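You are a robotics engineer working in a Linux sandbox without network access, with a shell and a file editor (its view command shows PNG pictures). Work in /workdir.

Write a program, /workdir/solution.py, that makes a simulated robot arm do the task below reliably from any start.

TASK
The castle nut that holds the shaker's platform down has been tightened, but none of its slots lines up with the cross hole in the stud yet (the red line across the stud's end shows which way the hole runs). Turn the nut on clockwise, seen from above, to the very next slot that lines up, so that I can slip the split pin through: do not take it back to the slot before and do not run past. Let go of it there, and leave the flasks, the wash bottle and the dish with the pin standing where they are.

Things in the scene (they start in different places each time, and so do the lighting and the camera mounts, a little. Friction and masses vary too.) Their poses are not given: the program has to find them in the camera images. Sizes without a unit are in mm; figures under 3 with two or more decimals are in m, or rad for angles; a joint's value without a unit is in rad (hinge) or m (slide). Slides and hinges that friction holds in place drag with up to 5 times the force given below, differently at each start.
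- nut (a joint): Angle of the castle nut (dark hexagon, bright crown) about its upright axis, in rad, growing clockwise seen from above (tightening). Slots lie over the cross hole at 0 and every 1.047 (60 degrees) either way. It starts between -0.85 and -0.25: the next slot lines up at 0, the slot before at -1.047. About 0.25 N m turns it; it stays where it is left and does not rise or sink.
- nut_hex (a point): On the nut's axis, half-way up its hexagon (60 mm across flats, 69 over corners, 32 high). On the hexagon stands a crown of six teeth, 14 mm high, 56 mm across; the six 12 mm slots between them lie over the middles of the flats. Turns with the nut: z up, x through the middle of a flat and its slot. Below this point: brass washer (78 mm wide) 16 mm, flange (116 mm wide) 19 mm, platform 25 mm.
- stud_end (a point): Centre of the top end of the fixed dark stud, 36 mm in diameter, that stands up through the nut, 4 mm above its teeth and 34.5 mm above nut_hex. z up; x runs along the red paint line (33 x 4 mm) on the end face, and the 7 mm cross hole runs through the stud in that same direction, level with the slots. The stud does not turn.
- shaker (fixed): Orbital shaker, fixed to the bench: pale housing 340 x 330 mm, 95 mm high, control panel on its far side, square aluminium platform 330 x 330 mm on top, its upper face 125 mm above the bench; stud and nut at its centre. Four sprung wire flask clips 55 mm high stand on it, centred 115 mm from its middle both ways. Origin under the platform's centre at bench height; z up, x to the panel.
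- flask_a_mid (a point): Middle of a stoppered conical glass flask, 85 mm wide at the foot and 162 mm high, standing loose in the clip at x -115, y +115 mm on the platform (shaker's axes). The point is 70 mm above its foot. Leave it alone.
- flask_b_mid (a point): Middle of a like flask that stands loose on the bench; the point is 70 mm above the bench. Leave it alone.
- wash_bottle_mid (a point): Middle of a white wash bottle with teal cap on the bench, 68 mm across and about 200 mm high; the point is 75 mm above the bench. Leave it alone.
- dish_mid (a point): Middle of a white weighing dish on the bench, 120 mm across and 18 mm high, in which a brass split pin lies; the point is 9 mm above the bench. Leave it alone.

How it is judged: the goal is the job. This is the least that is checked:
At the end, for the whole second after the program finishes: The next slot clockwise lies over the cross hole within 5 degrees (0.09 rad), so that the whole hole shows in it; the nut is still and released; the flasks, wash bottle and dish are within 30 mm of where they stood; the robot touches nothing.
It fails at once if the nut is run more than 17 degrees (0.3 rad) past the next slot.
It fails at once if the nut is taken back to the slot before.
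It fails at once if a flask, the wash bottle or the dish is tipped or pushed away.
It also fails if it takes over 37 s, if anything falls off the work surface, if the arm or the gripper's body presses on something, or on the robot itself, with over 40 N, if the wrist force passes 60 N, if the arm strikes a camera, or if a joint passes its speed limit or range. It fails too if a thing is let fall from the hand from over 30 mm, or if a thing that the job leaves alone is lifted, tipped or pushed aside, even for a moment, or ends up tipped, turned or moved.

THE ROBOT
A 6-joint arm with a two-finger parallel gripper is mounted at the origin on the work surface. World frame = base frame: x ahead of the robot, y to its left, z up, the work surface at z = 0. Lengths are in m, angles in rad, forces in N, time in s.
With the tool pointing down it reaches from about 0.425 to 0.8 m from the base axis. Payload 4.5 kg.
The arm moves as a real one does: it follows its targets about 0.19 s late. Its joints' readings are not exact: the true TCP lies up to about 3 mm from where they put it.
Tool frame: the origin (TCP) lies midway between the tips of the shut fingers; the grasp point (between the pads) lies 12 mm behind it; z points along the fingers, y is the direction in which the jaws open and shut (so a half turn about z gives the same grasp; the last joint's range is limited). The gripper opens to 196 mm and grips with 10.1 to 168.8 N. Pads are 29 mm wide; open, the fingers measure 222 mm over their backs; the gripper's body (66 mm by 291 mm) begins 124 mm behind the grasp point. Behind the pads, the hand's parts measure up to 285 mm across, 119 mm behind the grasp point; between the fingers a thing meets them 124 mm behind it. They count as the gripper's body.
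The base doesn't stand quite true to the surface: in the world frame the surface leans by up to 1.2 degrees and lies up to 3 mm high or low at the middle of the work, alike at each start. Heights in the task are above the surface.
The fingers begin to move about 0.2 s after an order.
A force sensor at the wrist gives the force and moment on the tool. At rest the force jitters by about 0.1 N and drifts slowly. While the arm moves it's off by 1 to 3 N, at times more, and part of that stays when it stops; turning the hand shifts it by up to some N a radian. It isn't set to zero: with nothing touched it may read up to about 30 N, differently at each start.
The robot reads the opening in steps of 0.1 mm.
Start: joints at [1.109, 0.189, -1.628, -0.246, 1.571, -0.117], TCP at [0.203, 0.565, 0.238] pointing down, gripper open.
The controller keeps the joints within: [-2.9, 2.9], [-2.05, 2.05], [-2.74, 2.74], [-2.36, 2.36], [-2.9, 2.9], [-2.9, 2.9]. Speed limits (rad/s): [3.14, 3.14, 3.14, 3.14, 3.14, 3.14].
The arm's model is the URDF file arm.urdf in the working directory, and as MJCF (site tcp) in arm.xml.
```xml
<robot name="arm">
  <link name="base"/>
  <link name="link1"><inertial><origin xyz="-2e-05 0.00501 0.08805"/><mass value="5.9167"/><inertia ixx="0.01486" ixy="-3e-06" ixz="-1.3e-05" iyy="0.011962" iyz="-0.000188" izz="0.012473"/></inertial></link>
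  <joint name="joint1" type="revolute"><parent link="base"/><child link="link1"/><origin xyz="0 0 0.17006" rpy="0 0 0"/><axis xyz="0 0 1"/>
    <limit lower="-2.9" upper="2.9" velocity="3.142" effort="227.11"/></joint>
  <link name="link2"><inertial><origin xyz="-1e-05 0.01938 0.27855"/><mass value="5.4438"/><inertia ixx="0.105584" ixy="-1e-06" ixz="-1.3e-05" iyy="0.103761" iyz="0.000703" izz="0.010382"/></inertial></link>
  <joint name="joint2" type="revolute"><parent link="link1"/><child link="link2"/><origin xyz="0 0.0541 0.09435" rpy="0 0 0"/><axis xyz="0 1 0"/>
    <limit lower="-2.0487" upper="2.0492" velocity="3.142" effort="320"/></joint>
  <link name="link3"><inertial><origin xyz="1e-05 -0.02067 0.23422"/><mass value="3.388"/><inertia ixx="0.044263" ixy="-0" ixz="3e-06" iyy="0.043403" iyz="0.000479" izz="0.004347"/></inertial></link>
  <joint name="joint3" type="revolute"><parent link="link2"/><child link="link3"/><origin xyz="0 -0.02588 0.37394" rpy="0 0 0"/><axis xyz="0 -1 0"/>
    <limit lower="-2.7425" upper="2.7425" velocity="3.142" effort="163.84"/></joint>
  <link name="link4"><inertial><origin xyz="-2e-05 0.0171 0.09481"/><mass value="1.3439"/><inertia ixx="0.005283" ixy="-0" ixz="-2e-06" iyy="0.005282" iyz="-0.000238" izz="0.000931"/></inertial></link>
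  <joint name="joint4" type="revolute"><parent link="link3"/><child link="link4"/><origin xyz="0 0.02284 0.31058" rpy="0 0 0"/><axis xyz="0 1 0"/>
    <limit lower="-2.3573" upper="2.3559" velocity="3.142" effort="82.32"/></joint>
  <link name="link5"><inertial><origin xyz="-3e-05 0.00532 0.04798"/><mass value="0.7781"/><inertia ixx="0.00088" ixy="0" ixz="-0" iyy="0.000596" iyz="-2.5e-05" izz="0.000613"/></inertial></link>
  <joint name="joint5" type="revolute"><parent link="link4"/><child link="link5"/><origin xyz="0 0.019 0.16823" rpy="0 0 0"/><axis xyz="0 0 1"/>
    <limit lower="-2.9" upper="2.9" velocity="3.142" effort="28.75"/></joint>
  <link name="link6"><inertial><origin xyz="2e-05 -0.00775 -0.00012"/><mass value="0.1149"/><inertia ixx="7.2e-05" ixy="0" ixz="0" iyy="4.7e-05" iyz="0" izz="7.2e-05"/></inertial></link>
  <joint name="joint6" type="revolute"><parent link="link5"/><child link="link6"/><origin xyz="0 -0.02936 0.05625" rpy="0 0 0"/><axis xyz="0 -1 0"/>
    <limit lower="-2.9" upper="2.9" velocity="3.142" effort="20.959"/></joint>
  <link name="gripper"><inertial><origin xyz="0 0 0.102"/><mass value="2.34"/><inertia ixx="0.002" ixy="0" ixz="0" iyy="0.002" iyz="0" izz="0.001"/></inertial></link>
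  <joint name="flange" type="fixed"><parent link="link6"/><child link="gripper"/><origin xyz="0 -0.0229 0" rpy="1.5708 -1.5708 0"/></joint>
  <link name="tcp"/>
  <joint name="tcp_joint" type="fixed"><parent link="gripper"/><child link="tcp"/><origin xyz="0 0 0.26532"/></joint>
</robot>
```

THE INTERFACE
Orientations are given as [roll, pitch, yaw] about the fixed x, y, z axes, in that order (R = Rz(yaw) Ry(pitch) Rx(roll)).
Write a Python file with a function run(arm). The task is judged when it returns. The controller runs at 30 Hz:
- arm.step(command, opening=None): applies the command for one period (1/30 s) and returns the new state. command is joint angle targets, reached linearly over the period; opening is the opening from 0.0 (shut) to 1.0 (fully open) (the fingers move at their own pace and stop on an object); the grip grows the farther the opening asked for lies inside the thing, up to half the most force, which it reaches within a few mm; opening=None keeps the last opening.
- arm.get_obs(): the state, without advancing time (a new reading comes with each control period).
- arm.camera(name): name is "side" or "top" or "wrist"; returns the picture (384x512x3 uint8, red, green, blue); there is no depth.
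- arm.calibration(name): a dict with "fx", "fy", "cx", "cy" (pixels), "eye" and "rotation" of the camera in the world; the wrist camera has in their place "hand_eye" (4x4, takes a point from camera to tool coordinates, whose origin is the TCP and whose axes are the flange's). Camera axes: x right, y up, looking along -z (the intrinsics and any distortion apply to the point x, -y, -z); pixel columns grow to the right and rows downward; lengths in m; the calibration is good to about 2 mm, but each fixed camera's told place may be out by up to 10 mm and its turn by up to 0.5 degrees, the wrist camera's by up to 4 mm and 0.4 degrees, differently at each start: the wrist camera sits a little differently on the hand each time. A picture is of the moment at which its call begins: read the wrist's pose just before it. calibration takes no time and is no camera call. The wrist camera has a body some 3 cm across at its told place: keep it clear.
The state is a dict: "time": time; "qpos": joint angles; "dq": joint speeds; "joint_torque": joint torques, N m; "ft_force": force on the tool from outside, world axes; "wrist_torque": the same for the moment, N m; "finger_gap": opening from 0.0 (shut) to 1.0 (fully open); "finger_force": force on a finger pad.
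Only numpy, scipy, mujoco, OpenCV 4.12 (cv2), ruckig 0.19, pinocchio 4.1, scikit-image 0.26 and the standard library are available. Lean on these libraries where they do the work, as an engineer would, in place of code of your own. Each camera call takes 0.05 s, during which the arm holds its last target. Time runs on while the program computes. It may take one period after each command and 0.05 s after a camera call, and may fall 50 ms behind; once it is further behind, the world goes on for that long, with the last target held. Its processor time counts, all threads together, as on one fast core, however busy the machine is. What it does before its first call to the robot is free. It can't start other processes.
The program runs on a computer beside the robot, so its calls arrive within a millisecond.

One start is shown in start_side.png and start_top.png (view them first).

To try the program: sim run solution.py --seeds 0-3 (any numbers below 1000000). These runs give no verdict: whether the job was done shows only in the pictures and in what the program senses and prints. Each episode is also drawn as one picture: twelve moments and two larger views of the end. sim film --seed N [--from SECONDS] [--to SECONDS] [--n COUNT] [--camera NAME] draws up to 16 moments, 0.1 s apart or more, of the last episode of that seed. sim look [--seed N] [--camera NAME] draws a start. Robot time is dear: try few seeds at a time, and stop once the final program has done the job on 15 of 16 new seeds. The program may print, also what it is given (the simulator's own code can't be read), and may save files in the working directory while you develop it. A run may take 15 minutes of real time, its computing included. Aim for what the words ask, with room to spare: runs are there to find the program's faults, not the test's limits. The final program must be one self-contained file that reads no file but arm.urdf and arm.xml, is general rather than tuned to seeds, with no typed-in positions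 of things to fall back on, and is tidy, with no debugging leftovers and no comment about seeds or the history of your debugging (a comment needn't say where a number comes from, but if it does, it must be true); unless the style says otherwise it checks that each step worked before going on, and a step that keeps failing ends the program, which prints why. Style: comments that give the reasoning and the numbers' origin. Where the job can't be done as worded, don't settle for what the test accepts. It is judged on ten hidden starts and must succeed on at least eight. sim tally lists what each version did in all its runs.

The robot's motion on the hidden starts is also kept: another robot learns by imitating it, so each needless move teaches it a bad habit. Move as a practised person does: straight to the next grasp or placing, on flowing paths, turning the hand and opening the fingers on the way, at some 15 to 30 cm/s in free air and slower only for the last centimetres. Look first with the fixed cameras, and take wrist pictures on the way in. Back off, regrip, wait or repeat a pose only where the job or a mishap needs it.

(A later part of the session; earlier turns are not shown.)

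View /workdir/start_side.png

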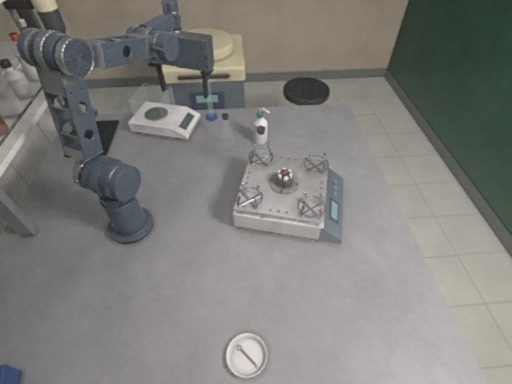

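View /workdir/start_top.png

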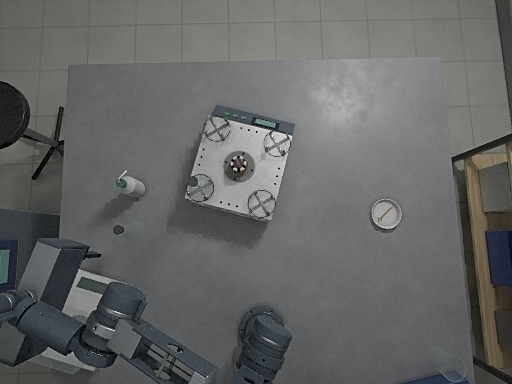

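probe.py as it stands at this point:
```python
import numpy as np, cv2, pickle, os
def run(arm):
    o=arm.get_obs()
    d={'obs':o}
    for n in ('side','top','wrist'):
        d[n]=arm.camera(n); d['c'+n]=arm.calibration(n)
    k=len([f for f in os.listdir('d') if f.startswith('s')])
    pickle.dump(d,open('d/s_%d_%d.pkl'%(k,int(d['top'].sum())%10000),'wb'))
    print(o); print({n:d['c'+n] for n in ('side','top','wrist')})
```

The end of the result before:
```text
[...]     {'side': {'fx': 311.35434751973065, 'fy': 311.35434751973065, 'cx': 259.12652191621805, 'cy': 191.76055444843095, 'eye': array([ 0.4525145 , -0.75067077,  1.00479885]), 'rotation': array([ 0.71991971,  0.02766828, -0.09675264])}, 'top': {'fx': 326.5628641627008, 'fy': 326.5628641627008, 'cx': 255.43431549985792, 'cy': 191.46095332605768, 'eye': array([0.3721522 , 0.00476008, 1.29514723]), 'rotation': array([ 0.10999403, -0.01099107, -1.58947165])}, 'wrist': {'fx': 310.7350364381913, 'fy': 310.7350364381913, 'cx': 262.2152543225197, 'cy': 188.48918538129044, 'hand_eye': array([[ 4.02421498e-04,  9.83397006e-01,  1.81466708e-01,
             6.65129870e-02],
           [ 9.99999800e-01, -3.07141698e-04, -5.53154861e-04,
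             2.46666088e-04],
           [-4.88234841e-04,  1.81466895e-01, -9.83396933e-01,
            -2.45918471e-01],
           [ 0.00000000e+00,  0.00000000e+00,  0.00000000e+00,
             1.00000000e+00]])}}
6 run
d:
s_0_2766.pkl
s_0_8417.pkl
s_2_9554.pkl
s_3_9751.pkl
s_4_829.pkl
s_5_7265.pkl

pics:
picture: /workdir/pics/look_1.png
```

```bash
cd /workdir; cat > v.py <<'E'
import pickle,glob,cv2,numpy as np
D=[pickle.load(open(f,'rb')) for f in sorted(glob.glob('d/s_*'))]
for n in ('top','side','wrist'):
    im=np.vstack([np.hstack([d[n] for d in D[i:i+3]]) for i in (0,3)])
    cv2.imwrite(f'pics/m_{n}.png',im[...,::-1])
E
python3 v.py
```

View /workdir/pics/m_top.png

View /workdir/pics/m_side.png

View /workdir/pics/m_wrist.png

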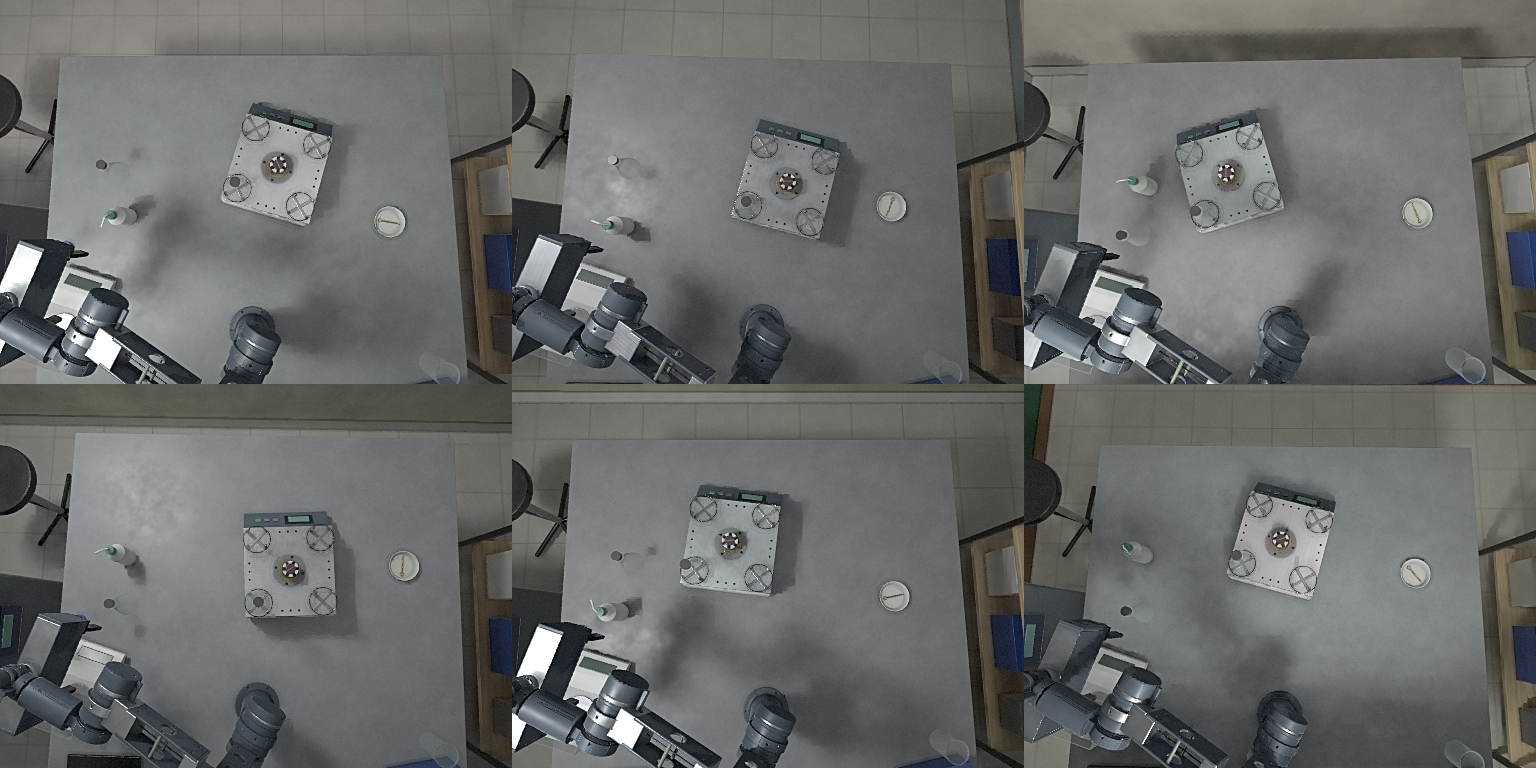

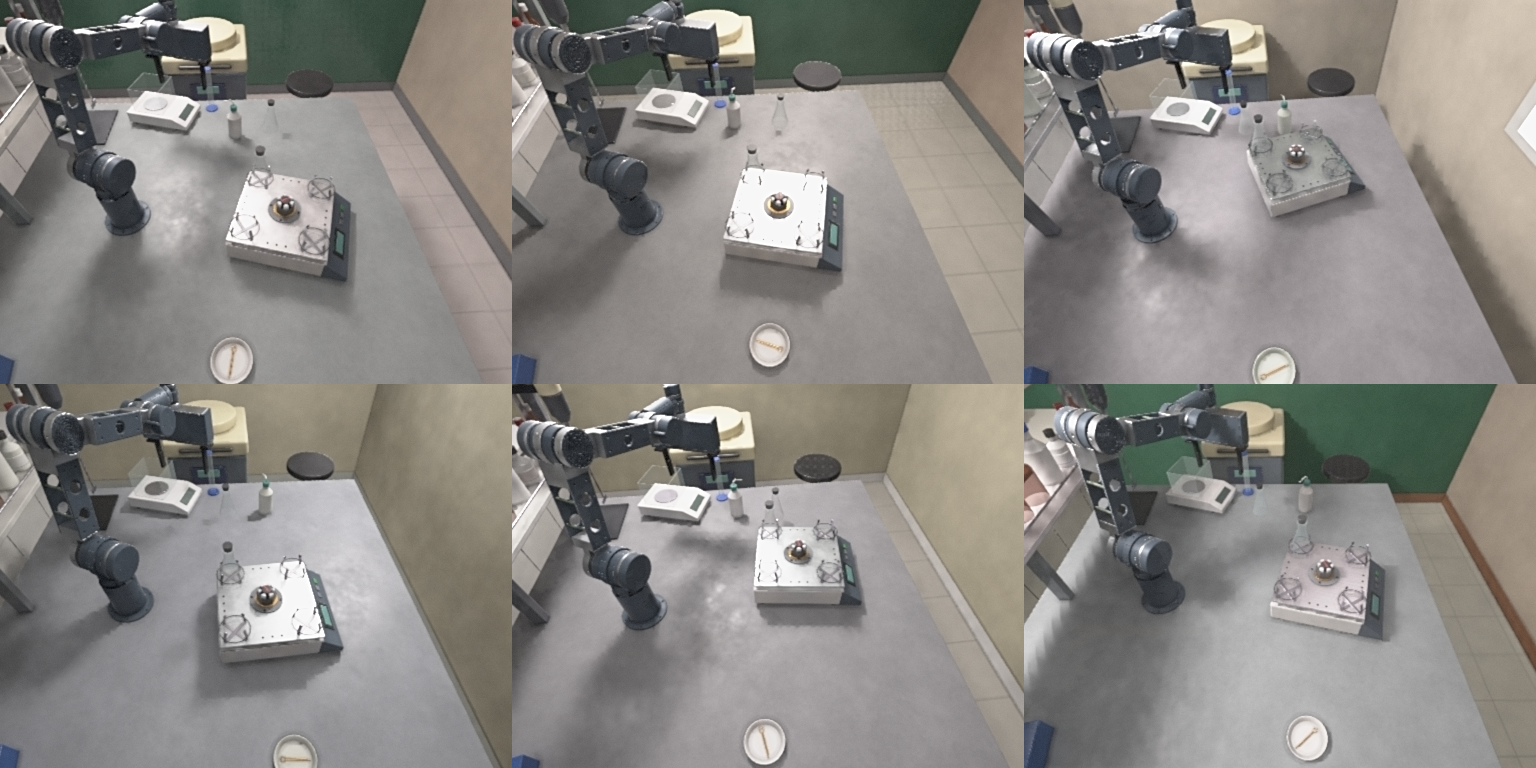

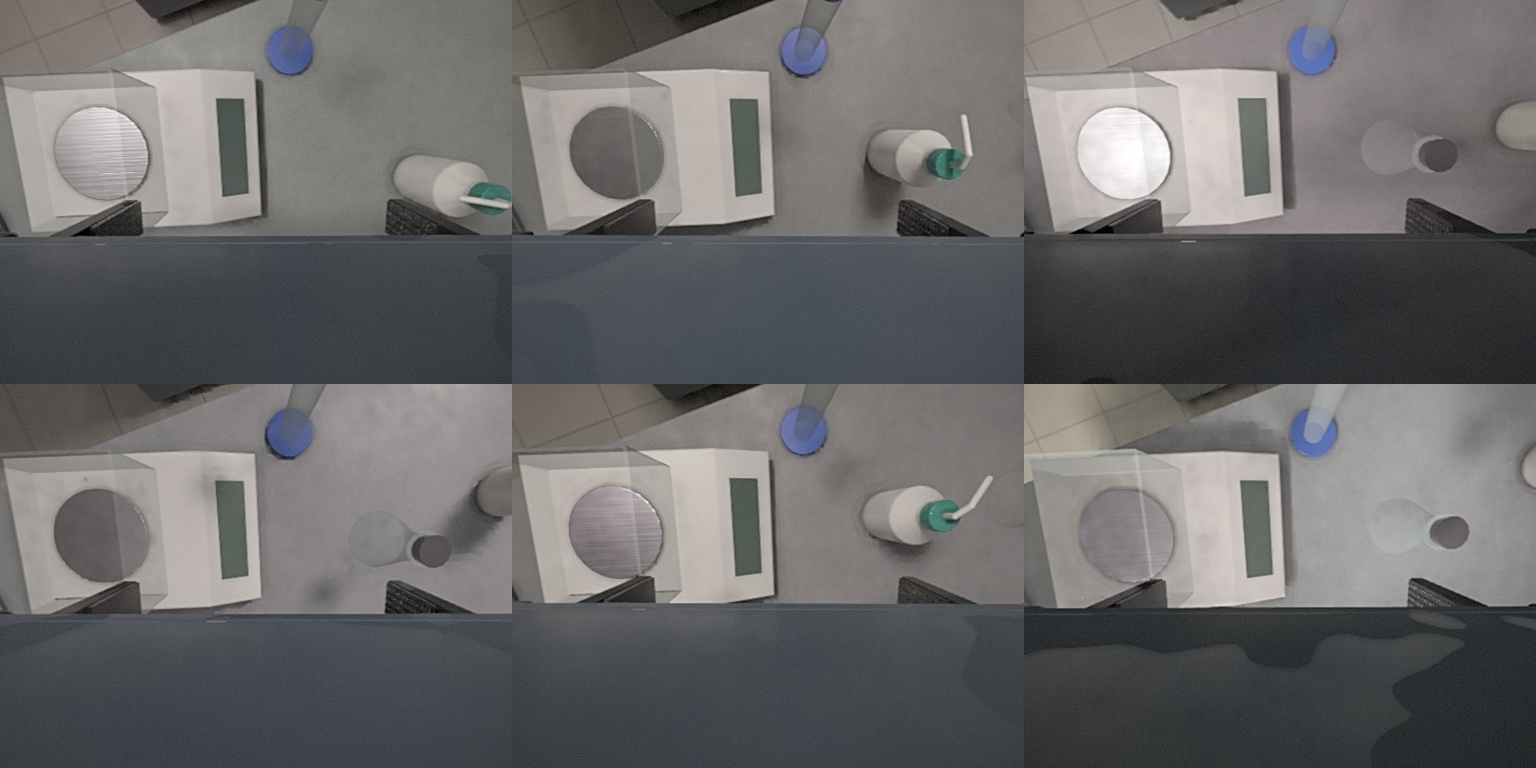

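```bash
cd /workdir; cat > v.py <<'E'
import pickle,glob,cv2,numpy as np,mujoco
from scipy.spatial.transform import Rotation as R
D=[pickle.load(open(f,'rb')) for f in sorted(glob.glob('d/s_*'))]
P=[(277,166),(276,182),(203,174),(290,186),(219,159),(257,156)]
ims=[cv2.resize(d['top'][p[1]-64:p[1]+64,p[0]-64:p[0]+64],None,fx=4,fy=4,interpolation=cv2.INTER_CUBIC) for d,p in zip(D,P)]
cv2.imwrite('pics/m.png',np.vstack([np.hstack(ims[:3]),np.hstack(ims[3:])])[...,::-1])
for d,p in zip(D,P):
    c=d['ctop'];r=R.from_euler('xyz',c['rotation']).apply([(p[0]-c['cx'])/c['fx'],-(p[1]-c['cy'])/c['fy'],-1])
    print(c['eye']+r*(0.18-c['eye'][2])/r[2])
m=mujoco.MjModel.from_xml_path('arm.xml');dd=mujoco.MjData(m);dd.qpos[:]=D[0]['obs']['qpos'];mujoco.mj_forward(m,dd)
print(dd.site_xpos,dd.site_xmat.reshape(3,3))
import pinocchio as pin
M=pin.buildModelFromUrdf('arm.urdf');X=M.createData();pin.framesForwardKinematics(M,X,D[0]['obs']['qpos']);print(X.oMf[M.getFrameId('tcp')])
E
python3 v.py
```

View /workdir/pics/m.png

```text
[ 0.59584317 -0.08946645  0.18      ]
[ 0.54674059 -0.08249877  0.18      ]
[0.56447122 0.1869758  0.18      ]
[ 0.51005756 -0.1120673   0.18      ]
[0.61056409 0.11448927 0.18      ]
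[6.29569463e-01 5.37792937e-04 1.80000000e-01]
[[0.20260119 0.56430934 0.23774155]] [[ 3.37966851e-01  9.41157741e-01 -7.17101678e-04]
 [ 9.41156700e-01 -3.37967555e-01 -1.41351410e-03]
 [-1.57269684e-03 -1.97184140e-04 -9.99998744e-01]]
  R =
    0.337967     0.941158 -0.000717102
    0.941157    -0.337968  -0.00141351
  -0.0015727 -0.000197184    -0.999999
  p = 0.202601 0.564309 0.237742
```

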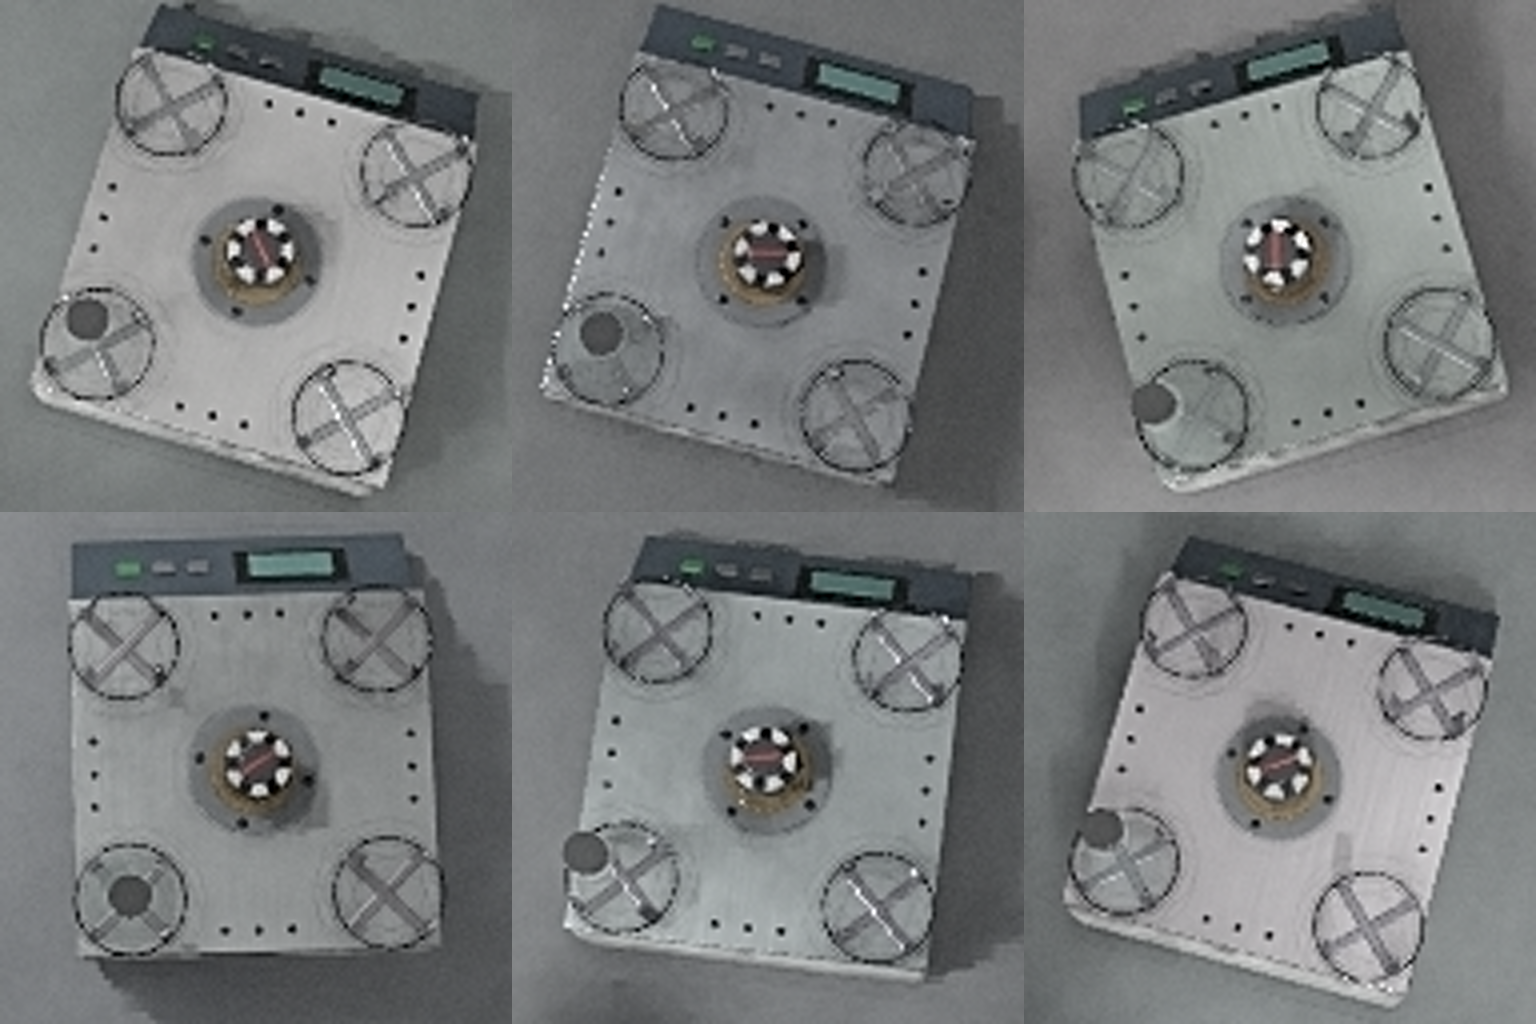

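```bash
cd /workdir; cat > base.py <<'E'
import cv2, numpy as np, pinocchio as pin
from scipy.spatial.transform import Rotation
from scipy.ndimage import map_coordinates
cv2.setNumThreads(1)
PITCH=np.pi/3
Z_TEETH=0.1805
def wrap(a,p): return (a+p/2)%p-p/2
class View:
    def __init__(s,image,cal,R,eye): s.image,s.cal,s.R,s.eye=image,cal,R,np.asarray(eye)
    def project(s,p):
        c=(p-s.eye)@s.R; k=s.cal
        return np.stack([k['cx']+k['fx']*c[...,0]/-c[...,2],k['cy']+k['fy']*c[...,1]/c[...,2]],-1)
    def on_plane(s,uv,z):
        k=s.cal;uv=np.asarray(uv,float)
        r=np.stack([(uv[...,0]-k['cx'])/k['fx'],(k['cy']-uv[...,1])/k['fy'],-np.ones(uv.shape[:-1])],-1)@s.R.T
        return s.eye+r*((z-s.eye[2])/r[...,2:])
    def plan(s,centre,z,half,step):
        a=np.arange(-round(half/step),round(half/step)+1)*step
        x,y=np.meshgrid(centre[0]+a,centre[1]+a)
        uv=s.project(np.dstack([x,y,np.full_like(x,z)])).astype(np.float32)
        return cv2.remap(s.image.astype(np.float32),uv,None,cv2.INTER_LINEAR,borderMode=cv2.BORDER_REPLICATE),x,y
def fixed(img,c): return View(img,c,Rotation.from_euler('xyz',c['rotation']).as_matrix(),c['eye'])
def crown(view,centre,half,step,z=Z_TEETH):
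    im,x,y=view.plan(centre,z,half,step); g=im.min(2)
    a=np.arange(-round(.03/step),round(.03/step)+1)*step;u,v=np.meshgrid(a,a);r=np.hypot(u,v);t=np.arctan2(v,u)
    ring=((r>.019)&(r<.027)).astype(np.float32);ring/=ring.sum()
    f=lambda im,k:cv2.filter2D(im,-1,k.astype(np.float32))
    h=f(g,ring*np.cos(6*t))+1j*f(g,ring*np.sin(6*t))
    var=f(g*g,ring)-f(g,ring)**2
    sc=2*abs(h)**2/(var+100)
    i=np.unravel_index(sc.argmax(),sc.shape)
    second=sc[np.hypot(x-x[i],y-y[i])>.02].max()
    return np.array([x[i],y[i]]),wrap(np.angle(-h[i])/6,PITCH),sc[i],second
def shaker(view,c):
    g=cv2.cvtColor(view.image,cv2.COLOR_RGB2GRAY)
    w=cv2.morphologyEx(g,cv2.MORPH_BLACKHAT,np.ones((3,3),np.uint8)).astype(np.float32)
    w=cv2.GaussianBlur(w,(0,0),.7)
    yaws=np.arctan2(c[1],c[0])+np.radians(np.arange(-45,45))
    a=yaws[:,None,None]+np.pi/4+np.arange(4)[:,None]*np.pi/2
    p=complex(*c)+.115*2**.5*np.exp(1j*a)+.046*np.exp(1j*np.linspace(0,2*np.pi,60,endpoint=False))
    uv=view.project(np.stack([p.real,p.imag,np.full(p.shape,.175)],-1))
    s=map_coordinates(w,[uv[...,1],uv[...,0]],order=1).mean((1,2))
    return yaws[s.argmax()],s.max()/np.median(s)
E
cat > v.py <<'E'
from base import *
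import pickle,glob,time
for f in sorted(glob.glob('d/s_*')):
    d=pickle.load(open(f,'rb'));v=fixed(d['top'],d['ctop']);t=time.time()
    c,a,s,s2=crown(v,(.6,0),.45,.002);y=shaker(v,c)
    print(c,np.degrees(a),s,s2,np.degrees(y[0]),y[1],np.degrees(np.arctan2(c[1],c[0])),time.time()-t)
E
python3 v.py
```

```text
[ 0.602 -0.092] -1.7344326 0.8711999 0.31856152 -16.68893803238077 3.1098418 -8.68893803238077 0.0584409236907959
[ 0.55 -0.08] -13.458419 0.8737494 0.32628343 -14.275892827075202 2.8544607 -8.275892827075202 0.05986166000366211
[0.57  0.192] 23.835794 0.8408061 0.2988694 15.615692007331042 2.7902522 18.61569200733104 0.04671335220336914
[ 0.516 -0.112] -27.027134 0.8881358 0.2921918 2.753667140319589 2.8708467 -12.24633285968041 0.0462641716003418
[0.62 0.12] -7.1784124 0.85756963 0.30021745 -8.045937356601666 2.7559688 10.954062643398334 0.04632878303527832
[0.634 0.004] 20.745039 0.81383985 0.33534095 -15.63851722835951 2.9276438 0.36148277164049103 0.046944379806518555
```

```bash
cd /workdir; cp base.py probe.py; cat >> probe.py <<'E'
import pickle
from scipy.interpolate import BSpline
M=pin.buildModelFromUrdf('arm.urdf');X=M.createData();F=M.getFrameId('tcp')
def fk(q):
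    pin.framesForwardKinematics(M,X,np.asarray(q));return X.oMf[F].homogeneous.copy()
def ik(p,q):
    c,s=np.cos(p[3]),np.sin(p[3]);R=np.array([[c,s,0],[s,-c,0],[0,0,-1.]])
    for _ in range(5):
        T=fk(q);e=np.r_[p[:3]-T[:3,3],pin.log3(R@T[:3,:3].T)]
        q=q+np.linalg.solve(pin.computeFrameJacobian(M,X,q,F,pin.LOCAL_WORLD_ALIGNED),e)
    return q
def run(arm):
    top=arm.camera('top');v=fixed(top,arm.calibration('top'))
    c,a,s,_=crown(v,(.6,0),.45,.002);sy,_=shaker(v,c)
    print(c,a,s,sy)
    o=arm.get_obs();q=o['qpos'];T=fk(q);S=T[:3,3];y0=np.arctan2(T[1,0],T[0,0])
    want=sy-np.pi/4+.27;y1=want+wrap(a-np.pi/2-want,PITCH)
    d=c-S[:2];u=d/np.linalg.norm(d)
    P=np.array([S,[*(S[:2]+.15*d),.335],[*(c-.15*u),.345],[*c,.345],[*c,.25],[*c,.16]])
    sp=BSpline([0,0,0,0,1/3,2/3,1,1,1,1],P,3)(np.linspace(0,1,400));L=np.r_[0,np.cumsum(np.linalg.norm(np.diff(sp,axis=0),axis=1))]
    pics=[];log=[];s=0;vv=0;marks=[.35,.27,.2,.15,.11,.08,.05,.02]
    def snap():
        o=arm.get_obs();pics.append((o,fk(o['qpos']),arm.camera('wrist')))
    while s<L[-1]:
        vv=min(vv+.6/30,.27,np.sqrt(2*.15*(L[-1]-s))+.002);s+=vv/30
        k=min(1,s/(L[-1]-.15));k=k*k*(3-2*k)
        p=np.r_[[np.interp(s,L,sp[:,i]) for i in range(3)],y0+k*(y1-y0)]
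        q=ik(p,q);o=arm.step(q,1-k*.5);log.append((p,o))
        if marks and L[-1]-s<marks[0]: marks.pop(0);snap()
    for i in range(20): o=arm.step(q);log.append((p,o))
    snap()
    pickle.dump(dict(top=top,ctop=v.cal,cw=arm.calibration('wrist'),pics=pics,log=log,c=c,a=a),open('d/a_%d.pkl'%(int(top.sum())%10000),'wb'))
E
sim run probe.py --seeds 6-8; ls d pics
```

```text
seed 6: ran (6.86 s, 0.06 s of it while the program computed)
  peaks (forces smoothed over 0.04 s; joint_speed as a share of its limit): {'wrist_N': 1.95, 'joint_speed': 0.19}
  printed:
    [ 0.58  -0.066] -0.05793494 0.84724575 -0.07839913542750604
seed 7: ran (6.26 s, 0.06 s of it while the program computed)
  peaks (forces smoothed over 0.04 s; joint_speed as a share of its limit): {'wrist_N': 1.97, 'joint_speed': 0.16}
  printed:
    [0.592 0.156] 0.29494202 0.8247612 -0.16122274815366444
seed 8: ran (6.06 s, 0.06 s of it while the program computed)
  peaks (forces smoothed over 0.04 s; joint_speed as a share of its limit): {'wrist_N': 2.01, 'joint_speed': 0.17}
  printed:
    [0.552 0.188] -0.5170894 0.87236094 0.1711784220475645
seed 6 drawn, picture: /workdir/pics/film_9_6.png
seed 7 drawn, picture: /workdir/pics/film_9_7.png
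seed 8 drawn, picture: /workdir/pics/film_9_8.png
3 run
d:
a_2972.pkl
a_365.pkl
a_8588.pkl
s_0_2766.pkl
s_0_8417.pkl
s_2_9554.pkl
s_3_9751.pkl
s_4_829.pkl
s_5_7265.pkl

pics:
film_9_6.png
film_9_7.png
film_9_8.png
look_1.png
m.png
m_side.png
m_top.png
m_wrist.png
```

```bash
cd /workdir; cat > v.py <<'E'
from base import *
import pickle,glob,time
rows=[]
for f in sorted(glob.glob('d/a_*')):
    d=pickle.load(open(f,'rb'));r=[]
    for o,T,im in d['pics']:
        C=T@d['cw']['hand_eye'];v=View(im,d['cw'],C[:3,:3],C[:3,3])
        c,a,s,_=crown(v,d['c'],.06,.0005);print(T[:3,3].round(3),c,np.degrees(a),s)
        r.append(v.plan(c,Z_TEETH,.045,.0003)[0][::-1])
    rows.append(np.hstack([r[i] for i in (1,3,4,5,6,8)]))
cv2.imwrite('pics/m.png',np.vstack(rows)[...,::-1])
I=[p[2] for p in d['pics']]
cv2.imwrite('pics/m2.png',np.vstack([np.hstack(I[i:i+3]) for i in (0,3,6)])[...,::-1])
E
python3 v.py
```

View /workdir/pics/m.png

View /workdir/pics/m2.png

View /workdir/pics/film_9_7.png

```text
[0.381 0.373 0.34 ] [0.55   0.1915] 29.89909 0.70044315
[0.437 0.313 0.344] [0.5505 0.193 ] 29.930317 0.7662777
[0.485 0.26  0.343] [0.5515 0.1935] -29.826899 0.7941406
[0.525 0.218 0.33 ] [0.5515 0.194 ] -29.960346 0.80740577
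[0.544 0.197 0.298] [0.5515 0.1945] -29.80899 0.78639466
[0.55  0.191 0.266] [0.552  0.1945] -29.742819 0.78216636
[0.552 0.189 0.234] [0.552 0.195] -29.788017 0.7719487
[0.552 0.188 0.196] [0.552  0.1955] 29.85505 0.5996074
[0.552 0.188 0.16 ] [0.553 0.196] 28.891241 0.35780895
[0.452 0.148 0.343] [ 0.5825 -0.0645] -3.2933924 0.6923938
[0.494 0.077 0.344] [ 0.5825 -0.064 ] -3.2684896 0.7765328
[0.531 0.015 0.342] [ 0.5825 -0.0645] -3.4056892 0.80325496
[ 0.558 -0.028  0.331] [ 0.583  -0.0645] -3.587777 0.8048031
[ 0.574 -0.055  0.301] [ 0.583  -0.0645] -3.680541 0.80585593
[ 0.578 -0.063  0.269] [ 0.583  -0.0645] -3.5235116 0.7902145
[ 0.58  -0.066  0.232] [ 0.583  -0.0645] -3.4305835 0.7701475
[ 0.58  -0.066  0.198] [ 0.5835 -0.0645] -3.5541418 0.6590841
[ 0.58  -0.066  0.16 ] [ 0.584 -0.065] -3.5505712 0.4638081
[0.422 0.335 0.343] [0.596 0.159] 16.92992 0.72469455
[0.479 0.275 0.345] [0.596 0.159] 16.818138 0.77858686
[0.528 0.223 0.343] [0.5965 0.159 ] 16.872396 0.80768603
[0.564 0.186 0.331] [0.5965 0.159 ] 16.739166 0.79343206
[0.584 0.165 0.299] [0.597 0.159] 16.86949 0.79086506
[0.59  0.159 0.267] [0.597 0.159] 16.899738 0.7917975
[0.592 0.157 0.235] [0.5975 0.159 ] 16.843948 0.7764503
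[0.593 0.156 0.197] [0.598 0.159] 16.940098 0.6924278
[0.592 0.156 0.16 ] [0.5985 0.159 ] 16.971567 0.47870058
[ WARN:0@0.970] global loadsave.cpp:1063 imwrite_ Unsupported depth image for selected encoder is fallbacked to CV_8U.
```

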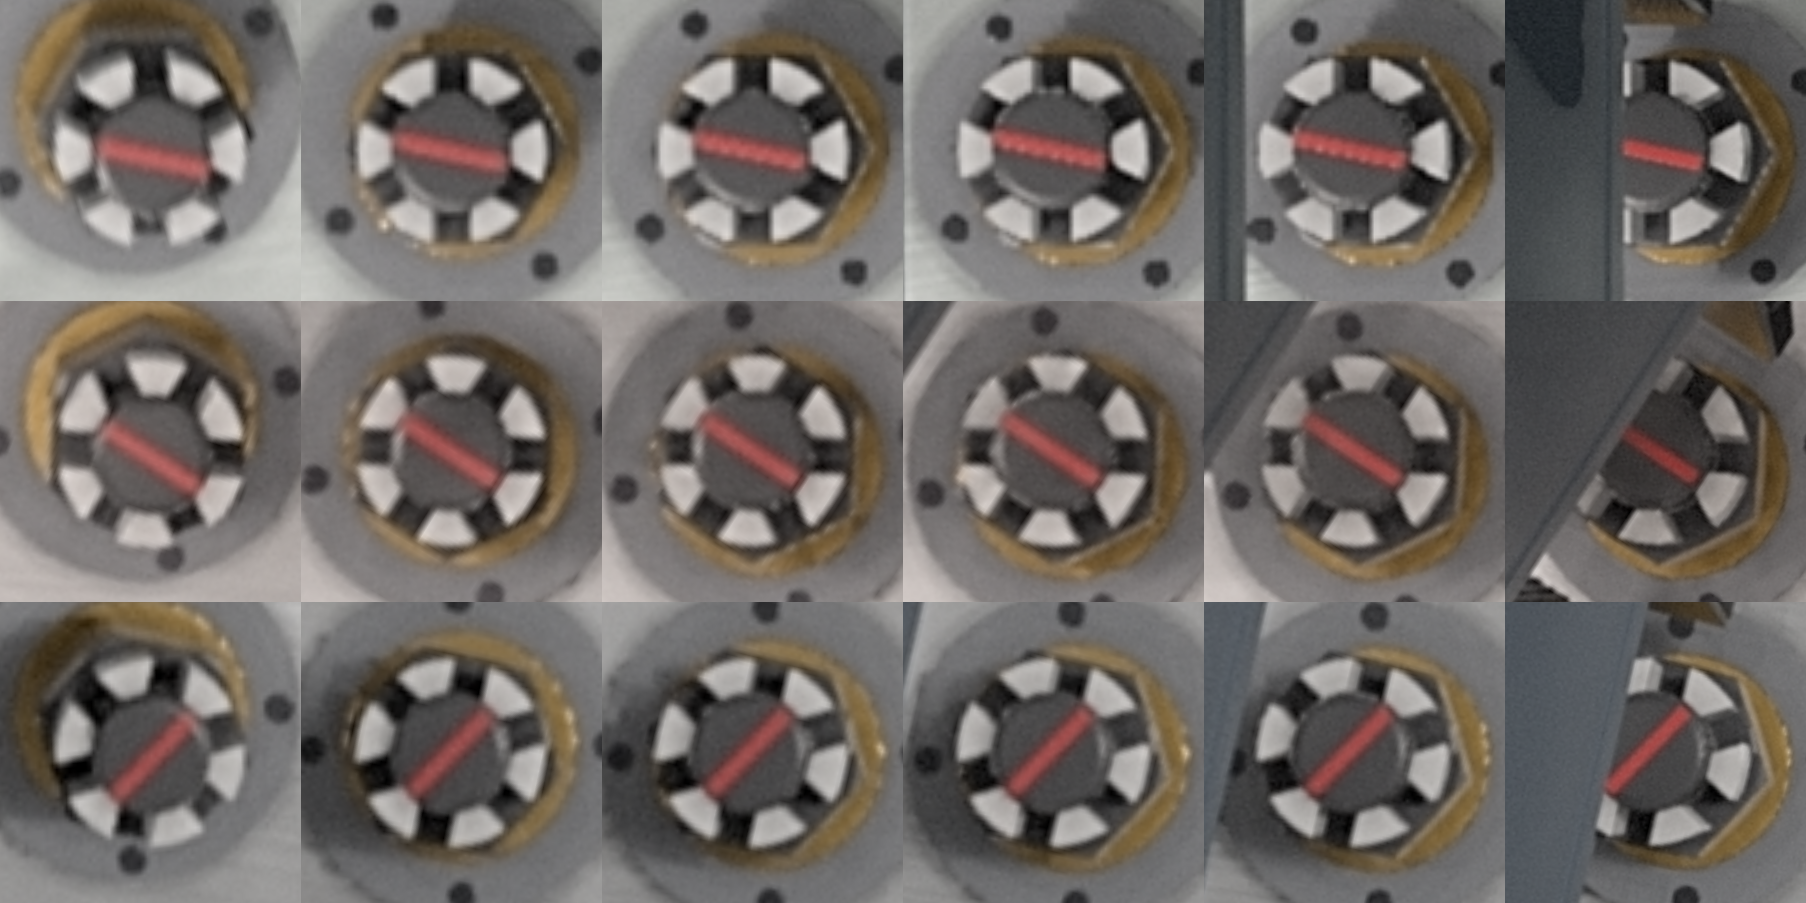

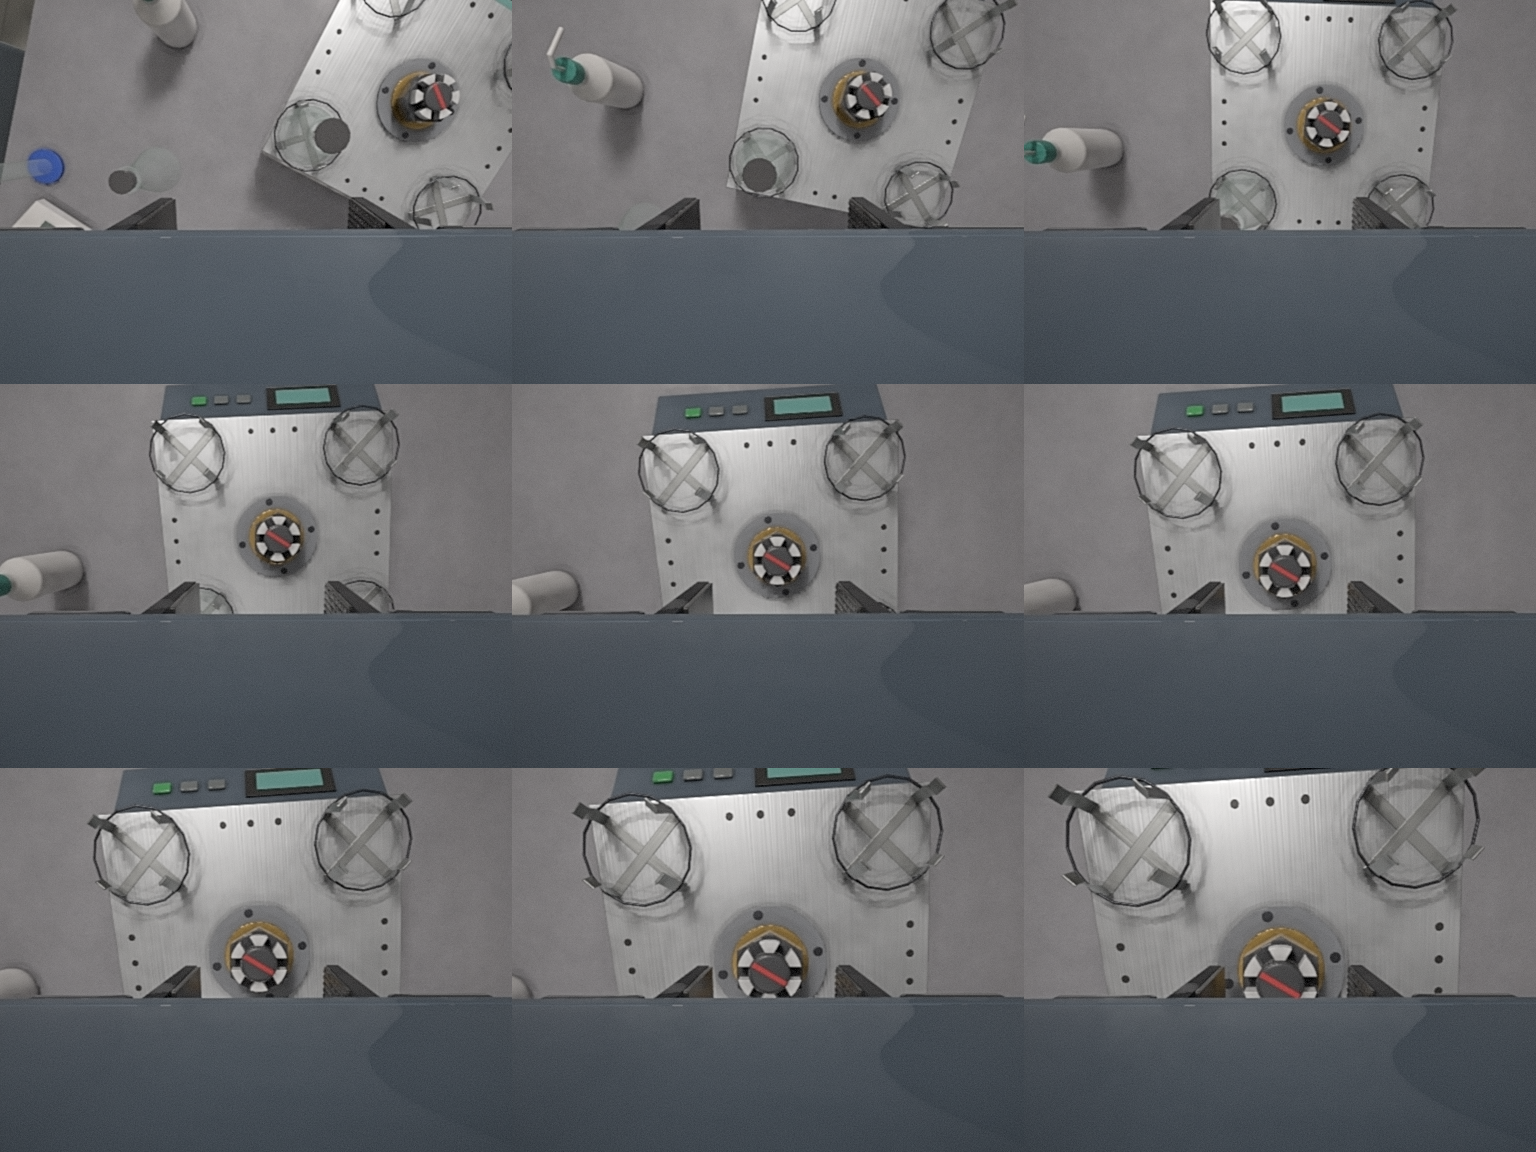

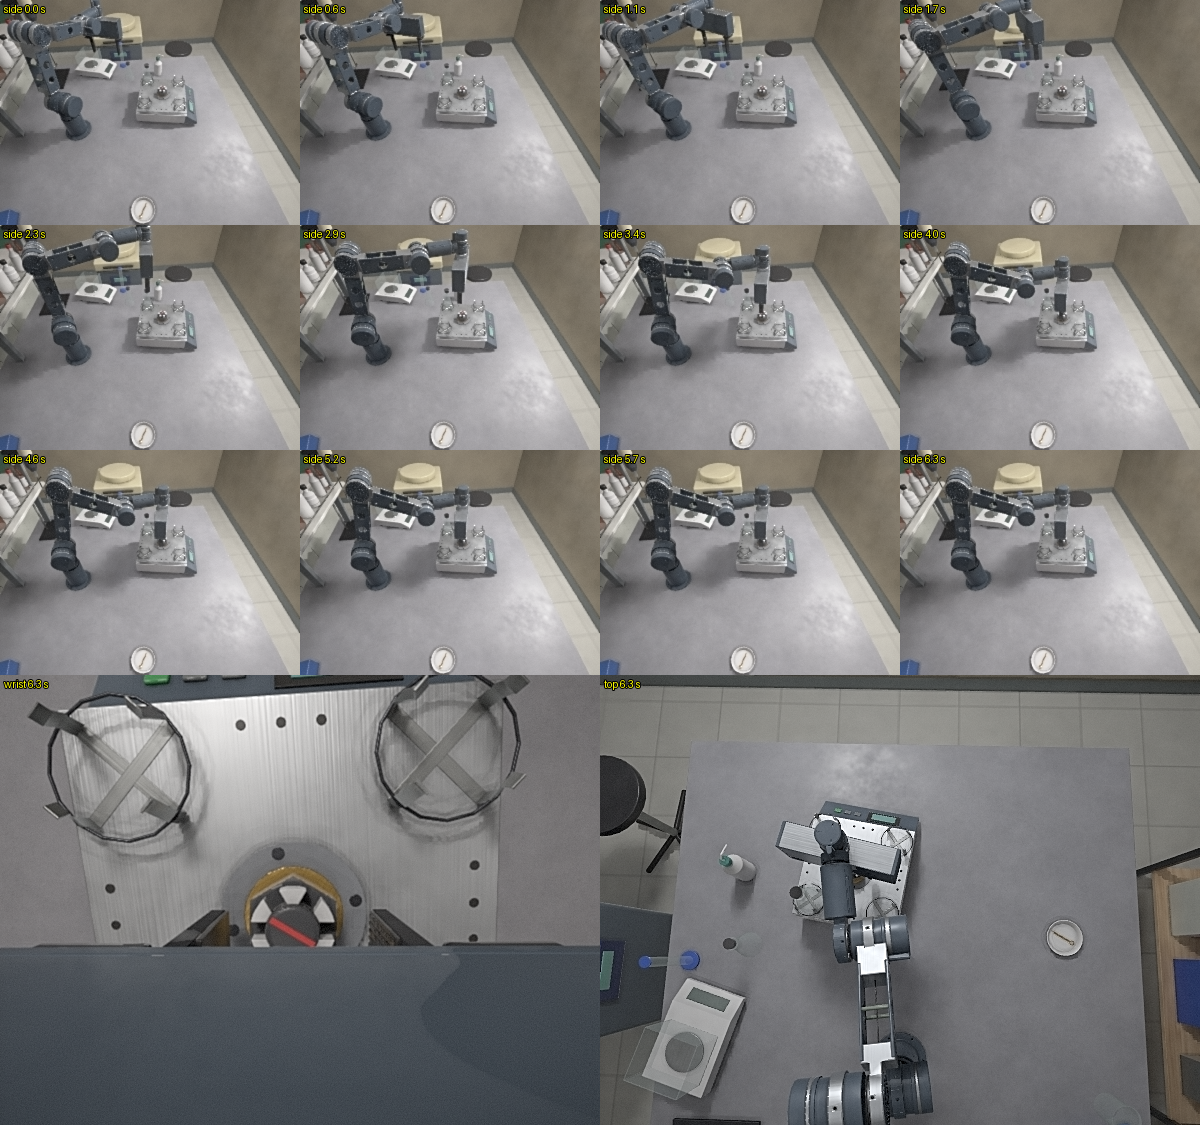

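```bash
cd /workdir; cat > v.py <<'E'
from base import *
import pickle,glob,time
rows=[]
for f in sorted(glob.glob('d/a_*')):
    d=pickle.load(open(f,'rb'));r=[];A=np.zeros((3,3));b=np.zeros(3)
    for i,(o,T,im) in enumerate(d['pics']):
        C=d['cw']['hand_eye'];v=View(im,d['cw'],C[:3,:3],C[:3,3])
        p,x,y=v.plan((0,0),0,.075,.00025);p=np.ascontiguousarray(p.transpose(1,0,2)[::-1][180:380])
        g=o['finger_gap']*.196
        for s in (-1,1): cv2.circle(p,(int(300+s*g/2/.00025),120-58),2,(255,0,0),-1)
        r.append(p)
        C=T@C;v=View(im,d['cw'],C[:3,:3],C[:3,3]);c,a,s,_=crown(v,d['c'],.045,.0005)
        p,x,y=v.plan(c,.1845,.02,.0004);w=p[...,0]-p[...,1:].max(2);w=np.clip(w/np.percentile(w,97)-.35,0,.4)*(np.hypot(x-c[0],y-c[1])<.019)
        z=x+1j*y;m=(w*z).sum()/w.sum();print(np.round([m.real,m.imag],4),c,np.degrees(np.angle((w*(z-m)**2).sum())/2).round(2),g)
        if i<7:
            u=np.r_[m.real,m.imag,.1845]-v.eye;u/=np.linalg.norm(u);Q=np.eye(3)-np.outer(u,u);A+=Q;b+=Q@v.eye
    print('tri',np.linalg.solve(A,b))
    print(np.array([l[1]['ft_force'] for l in d['log']])[-70::7].round(1))
    rows.append(np.hstack([r[i] for i in (4,6,8)]))
cv2.imwrite('pics/m.png',np.vstack(rows)[...,::-1].astype('uint8'))
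E
python3 v.py
```

View /workdir/pics/m.png

```text
[0.5508 0.1907] [0.55   0.1915] -12.83 0.1450060865139949
[0.5509 0.192 ] [0.5505 0.193 ] -12.42 0.12358473282442747
[0.5512 0.193 ] [0.5515 0.1935] -12.39 0.10816606615776081
[0.5514 0.1939] [0.5515 0.194 ] -12.32 0.09992708396946565
[0.5514 0.1945] [0.5515 0.1945] -12.38 0.09804388804071246
[0.5515 0.1949] [0.552  0.1945] -12.45 0.09804388804071246
[0.5515 0.1951] [0.552 0.195] -12.1 0.09804388804071246
[0.5515 0.1954] [0.552  0.1955] -12.28 0.09804388804071246
[0.5563 0.1945] [0.553 0.196] -12.5 0.09804388804071246
tri [0.55133907 0.19401464 0.18791568]
[[-1.1  3.3 13.8]
 [ 0.9  2.7 14.6]
 [ 0.8  0.8 14.9]
 [ 0.2  1.3 14.7]
 [-0.2  1.8 14.6]
 [-0.9  2.3 14.2]
 [ 0.2  1.2 14.8]
 [-0.5  2.6 15.3]
 [-0.4  1.8 14.8]
 [-0.4  1.6 15.3]]
[ 0.5831 -0.0652] [ 0.5825 -0.0645] -33.48 0.12476173027989823
[ 0.583 -0.065] [ 0.5825 -0.064 ] -33.48 0.11169705852417303
[ 0.5829 -0.0648] [ 0.5825 -0.0645] -33.53 0.10310497709923665
[ 0.5829 -0.0645] [ 0.583  -0.0645] -33.59 0.09910318575063612
[ 0.583  -0.0645] [ 0.583  -0.0645] -33.39 0.09804388804071246
[ 0.5833 -0.0647] [ 0.583  -0.0645] -33.74 0.09804388804071246
[ 0.5838 -0.0649] [ 0.583  -0.0645] -33.58 0.09804388804071246
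[ 0.5838 -0.0649] [ 0.5835 -0.0645] -33.55 0.09804388804071246
[ 0.6192 -0.0706] [ 0.625  -0.0665] -88.21 0.09804388804071246
tri [ 0.5831547  -0.0647648   0.18484998]
[[-11.5  24.4   1.6]
 [ -9.3  25.5   4.8]
 [ -9.6  23.5   4. ]
 [ -9.2  22.    3.6]
 [ -9.6  23.3   2.5]
 [ -9.6  24.2   3.6]
 [ -9.8  23.4   3.2]
 [ -9.2  23.8   2.3]
 [ -9.5  23.4   2.6]
 [ -9.6  23.6   2.7]]
[0.5962 0.1582] [0.596 0.159] 46.06 0.13770870229007634
[0.596  0.1585] [0.596 0.159] 46.02 0.11875904325699745
[0.5962 0.1586] [0.5965 0.159 ] 45.95 0.10581207124681934
[0.5963 0.1588] [0.5965 0.159 ] 45.8 0.09969168447837148
[0.5963 0.1589] [0.597 0.159] 45.93 0.09804388804071246
[0.5965 0.159 ] [0.597 0.159] 45.87 0.09804388804071246
[0.5967 0.1591] [0.5975 0.159 ] 45.88 0.09804388804071246
[0.5969 0.1593] [0.598 0.159] 45.86 0.09804388804071246
[0.5973 0.1595] [0.5985 0.159 ] 46.03 0.09804388804071246
tri [0.59633891 0.15878344 0.18490049]
[[  4.2 -15.4   1.2]
 [  4.2 -18.1   3.4]
 [  5.2 -17.8   2.4]
 [  5.5 -18.    2. ]
 [  4.7 -16.8   0.8]
 [  4.6 -16.9   2.1]
 [  5.4 -16.9   1.9]
 [  4.9 -17.4   1.2]
 [  5.1 -17.1   1.7]
 [  5.  -17.1   2.1]]
```

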